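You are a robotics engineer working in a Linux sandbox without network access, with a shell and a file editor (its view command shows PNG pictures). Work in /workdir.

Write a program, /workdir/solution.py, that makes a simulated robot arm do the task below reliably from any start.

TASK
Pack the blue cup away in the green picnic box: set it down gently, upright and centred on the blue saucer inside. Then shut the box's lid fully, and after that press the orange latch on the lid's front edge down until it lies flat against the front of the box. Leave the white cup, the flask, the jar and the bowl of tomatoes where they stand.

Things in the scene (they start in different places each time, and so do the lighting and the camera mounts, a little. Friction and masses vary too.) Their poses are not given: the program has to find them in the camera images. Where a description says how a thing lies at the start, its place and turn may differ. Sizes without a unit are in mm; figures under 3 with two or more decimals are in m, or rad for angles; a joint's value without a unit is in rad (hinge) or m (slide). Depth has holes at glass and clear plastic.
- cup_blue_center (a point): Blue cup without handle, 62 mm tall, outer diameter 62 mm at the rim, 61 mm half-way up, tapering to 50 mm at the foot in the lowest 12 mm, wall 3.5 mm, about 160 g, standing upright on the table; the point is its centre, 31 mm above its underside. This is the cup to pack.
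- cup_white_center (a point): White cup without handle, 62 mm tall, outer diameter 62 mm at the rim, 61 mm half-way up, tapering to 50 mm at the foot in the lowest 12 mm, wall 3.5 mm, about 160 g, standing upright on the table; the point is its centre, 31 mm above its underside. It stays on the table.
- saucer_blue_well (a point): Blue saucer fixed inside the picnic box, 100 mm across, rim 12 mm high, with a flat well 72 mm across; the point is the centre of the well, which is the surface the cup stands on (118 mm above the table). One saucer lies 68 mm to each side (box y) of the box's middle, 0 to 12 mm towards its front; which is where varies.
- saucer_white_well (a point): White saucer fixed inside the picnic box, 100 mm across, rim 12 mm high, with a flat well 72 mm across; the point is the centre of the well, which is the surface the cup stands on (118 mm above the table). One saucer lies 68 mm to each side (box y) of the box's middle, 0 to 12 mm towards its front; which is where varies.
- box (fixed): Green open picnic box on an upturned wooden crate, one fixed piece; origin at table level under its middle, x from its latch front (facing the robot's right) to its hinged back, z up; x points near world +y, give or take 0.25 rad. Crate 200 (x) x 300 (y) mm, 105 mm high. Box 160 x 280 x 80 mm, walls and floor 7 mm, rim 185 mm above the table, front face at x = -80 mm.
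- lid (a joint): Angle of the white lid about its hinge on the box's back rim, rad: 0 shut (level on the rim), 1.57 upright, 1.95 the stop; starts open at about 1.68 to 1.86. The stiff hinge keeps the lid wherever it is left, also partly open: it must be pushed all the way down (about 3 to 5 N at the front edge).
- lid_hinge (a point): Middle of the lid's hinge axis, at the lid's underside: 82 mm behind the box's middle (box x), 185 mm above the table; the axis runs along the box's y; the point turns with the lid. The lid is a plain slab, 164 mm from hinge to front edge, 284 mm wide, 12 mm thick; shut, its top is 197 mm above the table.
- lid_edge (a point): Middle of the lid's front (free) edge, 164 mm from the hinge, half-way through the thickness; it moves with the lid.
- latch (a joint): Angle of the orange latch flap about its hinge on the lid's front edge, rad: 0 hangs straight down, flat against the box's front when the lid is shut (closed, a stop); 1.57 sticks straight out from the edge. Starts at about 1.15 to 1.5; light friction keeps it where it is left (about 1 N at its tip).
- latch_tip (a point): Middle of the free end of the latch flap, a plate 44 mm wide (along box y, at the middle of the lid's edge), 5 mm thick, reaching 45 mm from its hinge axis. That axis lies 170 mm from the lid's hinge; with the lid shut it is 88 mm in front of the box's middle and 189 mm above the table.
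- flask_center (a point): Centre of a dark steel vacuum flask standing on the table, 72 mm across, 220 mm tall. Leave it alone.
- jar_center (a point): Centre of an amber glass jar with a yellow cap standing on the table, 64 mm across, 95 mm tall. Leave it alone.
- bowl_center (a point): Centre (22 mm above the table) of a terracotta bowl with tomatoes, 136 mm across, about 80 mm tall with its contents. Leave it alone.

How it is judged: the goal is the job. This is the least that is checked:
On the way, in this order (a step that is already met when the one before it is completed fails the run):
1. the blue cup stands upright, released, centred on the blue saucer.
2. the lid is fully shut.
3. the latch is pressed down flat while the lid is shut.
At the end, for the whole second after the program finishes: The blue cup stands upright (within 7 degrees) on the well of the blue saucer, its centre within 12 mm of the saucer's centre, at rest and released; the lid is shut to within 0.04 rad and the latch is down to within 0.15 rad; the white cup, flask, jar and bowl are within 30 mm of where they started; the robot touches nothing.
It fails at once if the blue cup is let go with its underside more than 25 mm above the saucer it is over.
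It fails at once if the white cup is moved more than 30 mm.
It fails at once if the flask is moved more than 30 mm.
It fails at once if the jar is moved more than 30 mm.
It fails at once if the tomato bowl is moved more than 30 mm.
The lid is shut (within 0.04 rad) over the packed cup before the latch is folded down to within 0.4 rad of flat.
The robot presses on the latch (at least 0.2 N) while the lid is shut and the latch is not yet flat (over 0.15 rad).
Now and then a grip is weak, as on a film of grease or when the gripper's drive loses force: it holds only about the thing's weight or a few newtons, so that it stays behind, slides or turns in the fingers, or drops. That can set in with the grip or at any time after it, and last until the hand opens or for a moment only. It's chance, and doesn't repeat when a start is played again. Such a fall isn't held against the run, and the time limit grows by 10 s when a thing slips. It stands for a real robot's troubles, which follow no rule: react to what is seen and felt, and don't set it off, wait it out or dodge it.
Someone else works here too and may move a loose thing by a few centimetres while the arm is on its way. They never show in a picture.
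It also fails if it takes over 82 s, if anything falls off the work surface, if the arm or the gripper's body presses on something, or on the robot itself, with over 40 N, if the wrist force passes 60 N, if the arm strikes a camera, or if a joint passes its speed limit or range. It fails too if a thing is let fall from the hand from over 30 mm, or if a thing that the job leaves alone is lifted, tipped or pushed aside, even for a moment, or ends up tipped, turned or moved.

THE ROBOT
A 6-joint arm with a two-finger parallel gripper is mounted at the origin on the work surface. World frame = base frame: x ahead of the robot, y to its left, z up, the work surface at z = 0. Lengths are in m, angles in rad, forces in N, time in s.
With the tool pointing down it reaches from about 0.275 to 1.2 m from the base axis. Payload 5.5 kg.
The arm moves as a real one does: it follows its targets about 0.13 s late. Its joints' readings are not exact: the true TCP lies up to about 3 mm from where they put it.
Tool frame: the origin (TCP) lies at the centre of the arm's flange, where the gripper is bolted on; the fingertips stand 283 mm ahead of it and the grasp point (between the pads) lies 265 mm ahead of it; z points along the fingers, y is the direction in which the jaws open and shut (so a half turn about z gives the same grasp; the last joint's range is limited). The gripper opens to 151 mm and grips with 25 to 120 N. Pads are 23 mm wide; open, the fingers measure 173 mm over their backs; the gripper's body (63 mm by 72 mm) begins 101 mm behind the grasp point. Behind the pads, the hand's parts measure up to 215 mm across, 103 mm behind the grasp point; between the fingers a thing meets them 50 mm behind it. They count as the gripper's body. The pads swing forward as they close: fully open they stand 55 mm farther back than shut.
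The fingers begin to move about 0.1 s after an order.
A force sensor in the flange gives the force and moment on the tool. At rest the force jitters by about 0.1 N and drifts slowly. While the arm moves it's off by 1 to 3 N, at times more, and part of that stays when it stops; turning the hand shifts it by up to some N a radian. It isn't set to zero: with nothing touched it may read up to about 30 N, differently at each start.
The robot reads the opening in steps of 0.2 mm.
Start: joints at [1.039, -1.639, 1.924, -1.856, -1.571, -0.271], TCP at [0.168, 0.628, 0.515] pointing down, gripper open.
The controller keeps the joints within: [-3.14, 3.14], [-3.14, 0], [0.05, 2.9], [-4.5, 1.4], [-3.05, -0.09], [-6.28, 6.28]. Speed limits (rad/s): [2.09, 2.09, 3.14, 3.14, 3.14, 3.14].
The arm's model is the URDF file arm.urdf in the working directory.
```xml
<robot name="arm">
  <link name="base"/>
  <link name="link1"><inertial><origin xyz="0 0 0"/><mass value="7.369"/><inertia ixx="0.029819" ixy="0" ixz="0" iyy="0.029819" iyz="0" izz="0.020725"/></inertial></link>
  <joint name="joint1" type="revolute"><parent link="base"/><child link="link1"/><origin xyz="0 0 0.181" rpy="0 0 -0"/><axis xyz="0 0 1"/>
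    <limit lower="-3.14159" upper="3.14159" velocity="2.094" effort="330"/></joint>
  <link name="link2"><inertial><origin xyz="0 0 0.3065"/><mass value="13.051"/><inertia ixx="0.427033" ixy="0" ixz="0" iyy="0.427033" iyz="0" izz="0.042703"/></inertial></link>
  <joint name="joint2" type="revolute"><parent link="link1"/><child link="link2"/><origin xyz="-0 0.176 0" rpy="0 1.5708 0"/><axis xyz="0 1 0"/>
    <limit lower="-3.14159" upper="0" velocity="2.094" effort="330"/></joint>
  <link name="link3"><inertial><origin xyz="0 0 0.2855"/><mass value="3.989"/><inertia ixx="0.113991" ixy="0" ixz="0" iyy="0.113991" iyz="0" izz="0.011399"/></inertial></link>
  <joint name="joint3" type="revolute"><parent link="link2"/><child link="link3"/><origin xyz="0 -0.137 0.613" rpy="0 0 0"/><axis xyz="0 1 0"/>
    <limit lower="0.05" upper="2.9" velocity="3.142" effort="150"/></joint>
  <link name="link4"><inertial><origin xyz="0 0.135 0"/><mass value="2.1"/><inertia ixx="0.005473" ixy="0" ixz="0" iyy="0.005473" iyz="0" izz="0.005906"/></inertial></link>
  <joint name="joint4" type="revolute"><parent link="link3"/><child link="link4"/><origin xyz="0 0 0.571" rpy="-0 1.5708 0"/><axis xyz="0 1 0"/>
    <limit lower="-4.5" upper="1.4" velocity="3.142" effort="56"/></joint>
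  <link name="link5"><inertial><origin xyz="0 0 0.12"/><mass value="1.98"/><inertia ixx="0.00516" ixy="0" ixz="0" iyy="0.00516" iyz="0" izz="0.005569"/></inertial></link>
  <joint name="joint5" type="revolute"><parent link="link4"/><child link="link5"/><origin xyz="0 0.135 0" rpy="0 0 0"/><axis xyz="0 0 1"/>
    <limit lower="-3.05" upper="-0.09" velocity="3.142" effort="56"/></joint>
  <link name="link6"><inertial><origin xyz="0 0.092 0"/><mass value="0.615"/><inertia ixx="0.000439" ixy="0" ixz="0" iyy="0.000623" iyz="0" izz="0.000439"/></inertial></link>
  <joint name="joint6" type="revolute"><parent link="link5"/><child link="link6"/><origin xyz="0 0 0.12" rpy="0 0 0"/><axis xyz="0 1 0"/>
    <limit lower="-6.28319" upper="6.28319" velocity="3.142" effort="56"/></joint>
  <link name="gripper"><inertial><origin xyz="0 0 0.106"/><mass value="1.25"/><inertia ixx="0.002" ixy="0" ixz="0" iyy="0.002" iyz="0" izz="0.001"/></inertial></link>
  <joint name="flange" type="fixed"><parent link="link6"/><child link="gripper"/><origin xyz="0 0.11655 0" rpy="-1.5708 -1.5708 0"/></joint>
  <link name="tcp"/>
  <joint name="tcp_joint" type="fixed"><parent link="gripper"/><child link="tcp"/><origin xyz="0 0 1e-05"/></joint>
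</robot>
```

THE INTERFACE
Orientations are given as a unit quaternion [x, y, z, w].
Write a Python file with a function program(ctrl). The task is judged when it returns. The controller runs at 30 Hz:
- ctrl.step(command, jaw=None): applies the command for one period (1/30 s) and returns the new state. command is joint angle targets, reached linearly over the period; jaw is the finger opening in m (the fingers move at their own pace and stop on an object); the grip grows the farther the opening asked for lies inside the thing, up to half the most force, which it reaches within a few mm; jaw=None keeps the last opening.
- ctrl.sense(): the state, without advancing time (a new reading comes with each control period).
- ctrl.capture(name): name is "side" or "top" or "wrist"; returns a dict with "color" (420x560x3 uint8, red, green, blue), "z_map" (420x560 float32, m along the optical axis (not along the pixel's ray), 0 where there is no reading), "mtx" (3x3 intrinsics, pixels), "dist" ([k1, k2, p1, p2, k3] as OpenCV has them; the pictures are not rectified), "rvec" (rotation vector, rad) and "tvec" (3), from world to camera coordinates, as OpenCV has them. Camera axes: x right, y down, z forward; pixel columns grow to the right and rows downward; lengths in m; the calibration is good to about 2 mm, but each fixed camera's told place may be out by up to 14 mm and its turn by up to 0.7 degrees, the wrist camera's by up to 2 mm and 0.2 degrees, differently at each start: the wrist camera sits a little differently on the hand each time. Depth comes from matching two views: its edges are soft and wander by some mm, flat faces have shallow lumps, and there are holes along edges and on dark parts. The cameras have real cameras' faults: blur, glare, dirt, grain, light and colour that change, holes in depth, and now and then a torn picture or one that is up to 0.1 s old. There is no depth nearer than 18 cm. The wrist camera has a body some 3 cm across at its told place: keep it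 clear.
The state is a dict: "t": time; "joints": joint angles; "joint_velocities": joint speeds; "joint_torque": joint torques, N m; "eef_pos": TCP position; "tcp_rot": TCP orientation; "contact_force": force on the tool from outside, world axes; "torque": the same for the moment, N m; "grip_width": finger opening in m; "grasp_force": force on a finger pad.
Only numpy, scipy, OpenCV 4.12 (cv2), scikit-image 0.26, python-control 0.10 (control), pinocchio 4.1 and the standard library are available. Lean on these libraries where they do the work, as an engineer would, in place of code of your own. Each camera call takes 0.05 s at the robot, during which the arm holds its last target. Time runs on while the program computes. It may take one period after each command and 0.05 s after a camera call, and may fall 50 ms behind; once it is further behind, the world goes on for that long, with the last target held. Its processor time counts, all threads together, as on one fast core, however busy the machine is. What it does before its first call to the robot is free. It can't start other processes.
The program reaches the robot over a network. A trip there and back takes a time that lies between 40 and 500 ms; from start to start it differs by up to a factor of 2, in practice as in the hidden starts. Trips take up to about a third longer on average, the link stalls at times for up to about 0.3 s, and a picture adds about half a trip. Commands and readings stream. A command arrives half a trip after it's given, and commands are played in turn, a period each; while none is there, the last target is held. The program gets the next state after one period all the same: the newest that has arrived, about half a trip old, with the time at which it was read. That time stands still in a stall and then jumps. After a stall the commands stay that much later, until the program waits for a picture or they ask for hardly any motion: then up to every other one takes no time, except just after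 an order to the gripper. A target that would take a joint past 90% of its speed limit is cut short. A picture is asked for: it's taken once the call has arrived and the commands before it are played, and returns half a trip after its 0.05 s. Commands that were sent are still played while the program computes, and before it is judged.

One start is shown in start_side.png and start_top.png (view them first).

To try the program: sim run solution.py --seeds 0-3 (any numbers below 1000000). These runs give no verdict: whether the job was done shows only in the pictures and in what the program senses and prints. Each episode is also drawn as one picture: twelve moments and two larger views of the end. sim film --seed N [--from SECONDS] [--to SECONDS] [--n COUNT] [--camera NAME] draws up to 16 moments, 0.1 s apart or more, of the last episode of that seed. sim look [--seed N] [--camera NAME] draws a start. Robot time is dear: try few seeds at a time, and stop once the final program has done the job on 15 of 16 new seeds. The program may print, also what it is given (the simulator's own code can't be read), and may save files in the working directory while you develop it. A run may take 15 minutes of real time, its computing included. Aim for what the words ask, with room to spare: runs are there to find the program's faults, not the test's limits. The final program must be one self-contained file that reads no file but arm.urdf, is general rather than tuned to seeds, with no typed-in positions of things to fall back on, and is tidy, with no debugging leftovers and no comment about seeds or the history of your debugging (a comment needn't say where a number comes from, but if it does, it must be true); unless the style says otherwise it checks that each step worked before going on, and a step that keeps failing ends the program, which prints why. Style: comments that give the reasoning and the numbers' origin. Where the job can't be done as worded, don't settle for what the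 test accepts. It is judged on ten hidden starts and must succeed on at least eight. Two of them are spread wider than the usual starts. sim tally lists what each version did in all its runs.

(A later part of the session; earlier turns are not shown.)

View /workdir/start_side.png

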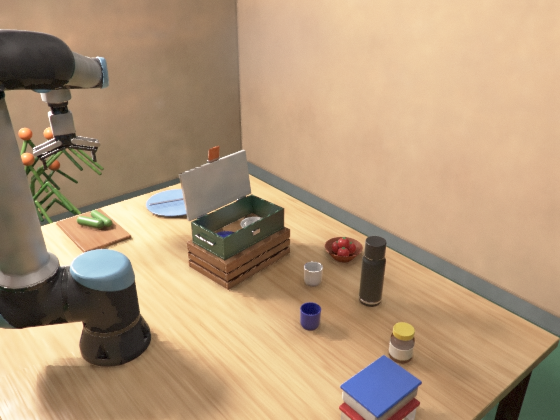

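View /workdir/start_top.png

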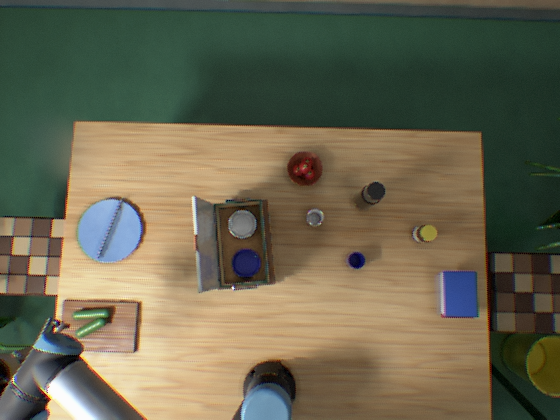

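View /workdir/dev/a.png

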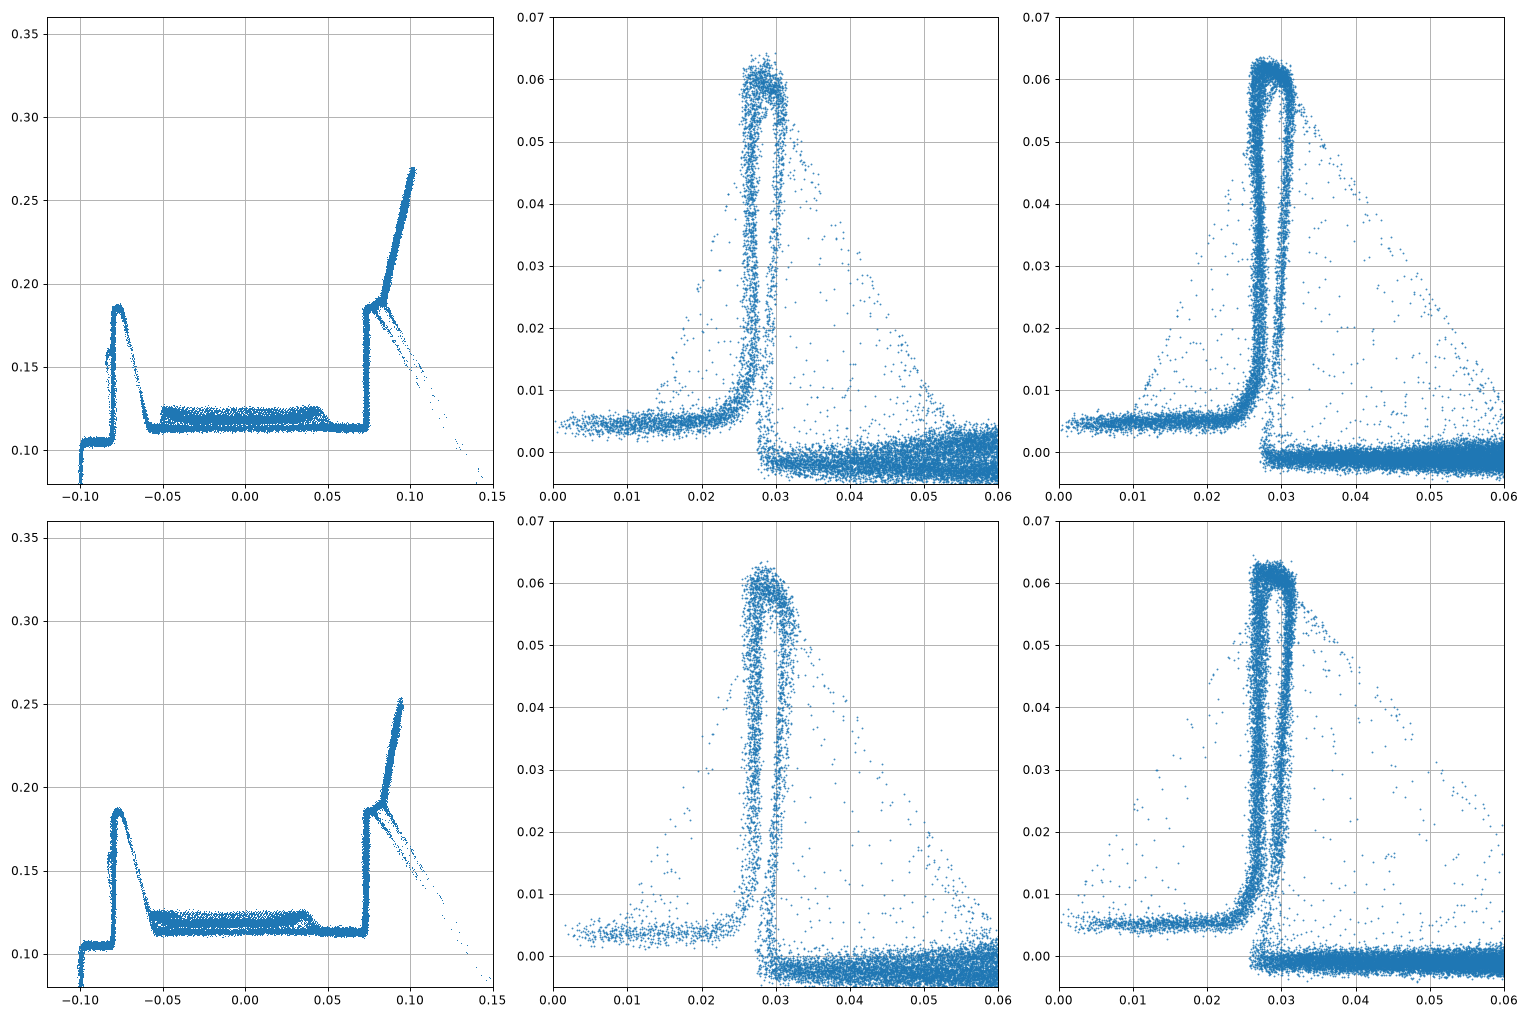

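```bash
cd /workdir; python3 - <<'E'
s=open('solution.py').read()
def rep(a,b):
    global s
    assert s.count(a)==1,a
    s=s.replace(a,b)
rep("CUP_FLOOR = 0.008 ","CUP_FLOOR = 0.006 ")
rep('''        values = [getattr(self, name) for name in names]
''','''        values = [getattr(self, name) for name in names]
        steps = [0.1 if name in ("yaw", "lid") else 0.01 for name in names]   # about 1 cm of motion each
''')
rep('''f_scale=scale, x_scale="jac", ftol=1e-3, max_nfev=20).x''','''f_scale=scale, x_scale=steps, ftol=1e-3, max_nfev=20).x''')
rep('''    for margin, scales in ((0.05, (0.015, 0.005)), (0.015, (0.002,))):''','''    place = ("x", "y", "z", "yaw")
    for margin, names, scales in ((0.05, place, (0.015, 0.005)), (0.03, place + ("lid",), (0.005, 0.002))):''')
rep('''("x", "y", "z", "yaw", "lid"), scales)''','''names, scales)''')
rep('''f_scale=0.001, x_scale="jac")''','''f_scale=0.001,
                        x_scale=(0.1, 0.003))''')
rep('''                        self.table_spot = np.r_[cup.centre[:2], self.box.z]
                    return''','''                        self.table_spot = np.r_[cup.centre[:2], self.box.z]
                        if held.lean() < np.radians(6):     # the fit's noise: it stands on the table
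                            held.axis = UP
                    return''')
rep('''                return held if seen is None else seen.in_hand(self.arm.pose)
''','''                if seen is None:
                    return held
                seen = seen.in_hand(self.arm.pose)
                # The fitted axis is good to some 3 degrees; a smaller turn is only noise.
                return Cup(seen.centre, held.axis) if seen.axis @ held.axis > np.cos(np.radians(4)) else seen
''')
open('solution.py','w').write(s)
E
OMP_NUM_THREADS=1 python3 dev/t1.py | sed 's/np.float64//g'
cat > dev/mk.py <<'E'
import sys
src=open('/workdir/solution.py').read()
extra=open(sys.argv[1]).read() if len(sys.argv)>1 else ''
open('/workdir/dev/rec.py','w').write(src+'\n'+extra+'''
import pickle,time,traceback
_program=program
class Rec:
    def __init__(s,c): s.c=c;s.st=[];s.log=[]
    def sense(s): return s.c.sense()
    def step(s,q,jaw=None):
        r=s.c.step(q,jaw);s.st.append((q,jaw,r));return r
    def capture(s,n):
        c=s.c.capture(n);s.log.append(('',n,c,s.st[-1][2] if s.st else s.c.sense()));return c
def program(ctrl):
    r=Rec(ctrl);name='/workdir/dev/r_%d.pkl'%(time.time()*1000%1e8);print(name)
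    try: _program(r)
    except Exception: print(traceback.format_exc())
    finally: pickle.dump((r.log,r.st),open(name,'wb'))
''')
E
python3 dev/mk.py; sim run dev/rec.py --seeds 0
```

```text
Box(x=0.5685633420944214, y=0.097713902592659, z=0.0, yaw=(1.3153509750405672), lid=1.77, latch=1.33) [array([ 0.5204, -0.1797,  0.0177]), array([0.653 , 0.5907, 0.019 ])] [array([ 0.5122, -0.161 ,  0.0419])] 0.0515294075012207
Box(x=(0.5638813646529763), y=(0.09867650129010372), z=(-0.00037365431199434427), yaw=(1.3108193713048444), lid=(1.8011176966297038), latch=1.33) 0.9555555555555556 0.03818345069885254
[0.63   0.079  0.1176] [-0.002 -0.069  0.118] 1.8006383410638818
Box(x=(0.5628817318575633), y=(0.09882445585476732), z=(0.0001325863331232385), yaw=(1.3113320522274785), lid=(1.7976902324089), latch=1.33) 0.9722222222222222 0.04162788391113281
[0.6288 0.0782 0.1181] [-0.003 -0.069  0.118] 1.8004543076173243
  pert Box(x=(0.5628396510797394), y=(0.09881262203272304), z=(0.0001095827770815679), yaw=(1.3113339823037284), lid=(1.7993736722001803), latch=1.33)
  pert Box(x=(0.5629154888484775), y=(0.09881445345236987), z=(9.560665693429291e-05), yaw=(1.3113973626125033), lid=(1.7989143655877557), latch=1.33)
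  pert Box(x=(0.5629041203094962), y=(0.09880304593509306), z=(0.0002575071031651684), yaw=(1.3117080258414082), lid=(1.8001888651488454), latch=1.33)
  pert Box(x=(0.5629698124944111), y=(0.09878477080078679), z=(1.1829676730524684e-05), yaw=(1.3115577714111544), lid=(1.7997433967364358), latch=1.33)
[array([ 0.5168, -0.1602,  0.0414])] Cup(centre=array([ 0.5165, -0.1775,  0.0323]), axis=array([0.0095, 0.0561, 0.9984])) 0.0381319522857666
[array([ 0.5158, -0.1584,  0.0436])] Cup(centre=array([ 0.5154, -0.1769,  0.0324]), axis=array([-0.016 ,  0.0279,  0.9995])) 0.048540592193603516
Box(x=0.557009756565094, y=0.16581088304519653, z=0.0, yaw=(1.5704743506191061), lid=1.77, latch=1.33) [array([ 0.5034, -0.406 ,  0.0209])] [array([ 0.5242, -0.3645,  0.0435])] 0.04237794876098633
Box(x=(0.5566772740404909), y=(0.18239118333319207), z=(-0.0006212835609465435), yaw=(1.5935950277925384), lid=(1.748696562764792), latch=1.33) 0.9611111111111111 0.04745841026306152
[0.4889 0.1708 0.1174] [-0.01   0.068  0.118] 1.7485670351377836
Box(x=(0.5561794777921663), y=(0.18220568671857035), z=(-0.00034633147824222573), yaw=(1.594055664404061), lid=(1.7521342319147555), latch=1.33) 0.9777777777777777 0.037055253982543945
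[0.4884 0.1706 0.1177] [-0.01   0.068  0.118] 1.7528495125102797
  pert Box(x=(0.5562764317065046), y=(0.18224630177318307), z=(-0.00019064349678295047), yaw=(1.593553739887188), lid=(1.7533146198920586), latch=1.33)
  pert Box(x=(0.5563785218888639), y=(0.18220984799689097), z=(-0.00032074608076515613), yaw=(1.5931352543255748), lid=(1.7535661528571254), latch=1.33)
  pert Box(x=(0.5564889785322954), y=(0.18220581600940697), z=(-0.000419336749477117), yaw=(1.593408664132782), lid=(1.753916549060727), latch=1.33)
  pert Box(x=(0.5564579793366083), y=(0.18220808343537487), z=(-0.0004190137406285444), yaw=(1.5941879927535894), lid=(1.7531696520477464), latch=1.33)
[array([ 0.4847, -0.341 ,  0.0463])] Cup(centre=array([ 0.4887, -0.3589,  0.0316]), axis=array([0.0101, 0.0501, 0.9987])) 0.03755044937133789
[array([ 0.4861, -0.3394,  0.0424])] Cup(centre=array([ 0.4878, -0.3585,  0.0319]), axis=array([-0.0098,  0.0296,  0.9995])) 0.038323402404785156
seed 0: ran (33.22 s, 0.23 s of it while the program computed)
  peaks (forces smoothed over 0.04 s; joint_speed as a share of its limit): {'wrist_N': 34.53, 'joint_speed': 0.66}
  printed:
    /workdir/dev/r_21903053.pkl
      3.6 s  box at 0.563, 0.099, blue saucer at [0.629 0.079 0.118]
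     17.5 s  cup stands 1.1 mm from the saucer's centre, leaning 1.6 degrees
     25.4 s  lid at -0.014 rad
     31.7 s  latch at 0.005 rad, lid at -0.012 rad
     31.7 s  done
seed 0 drawn, picture: /workdir/pics/film_4_0.png
1 run
```

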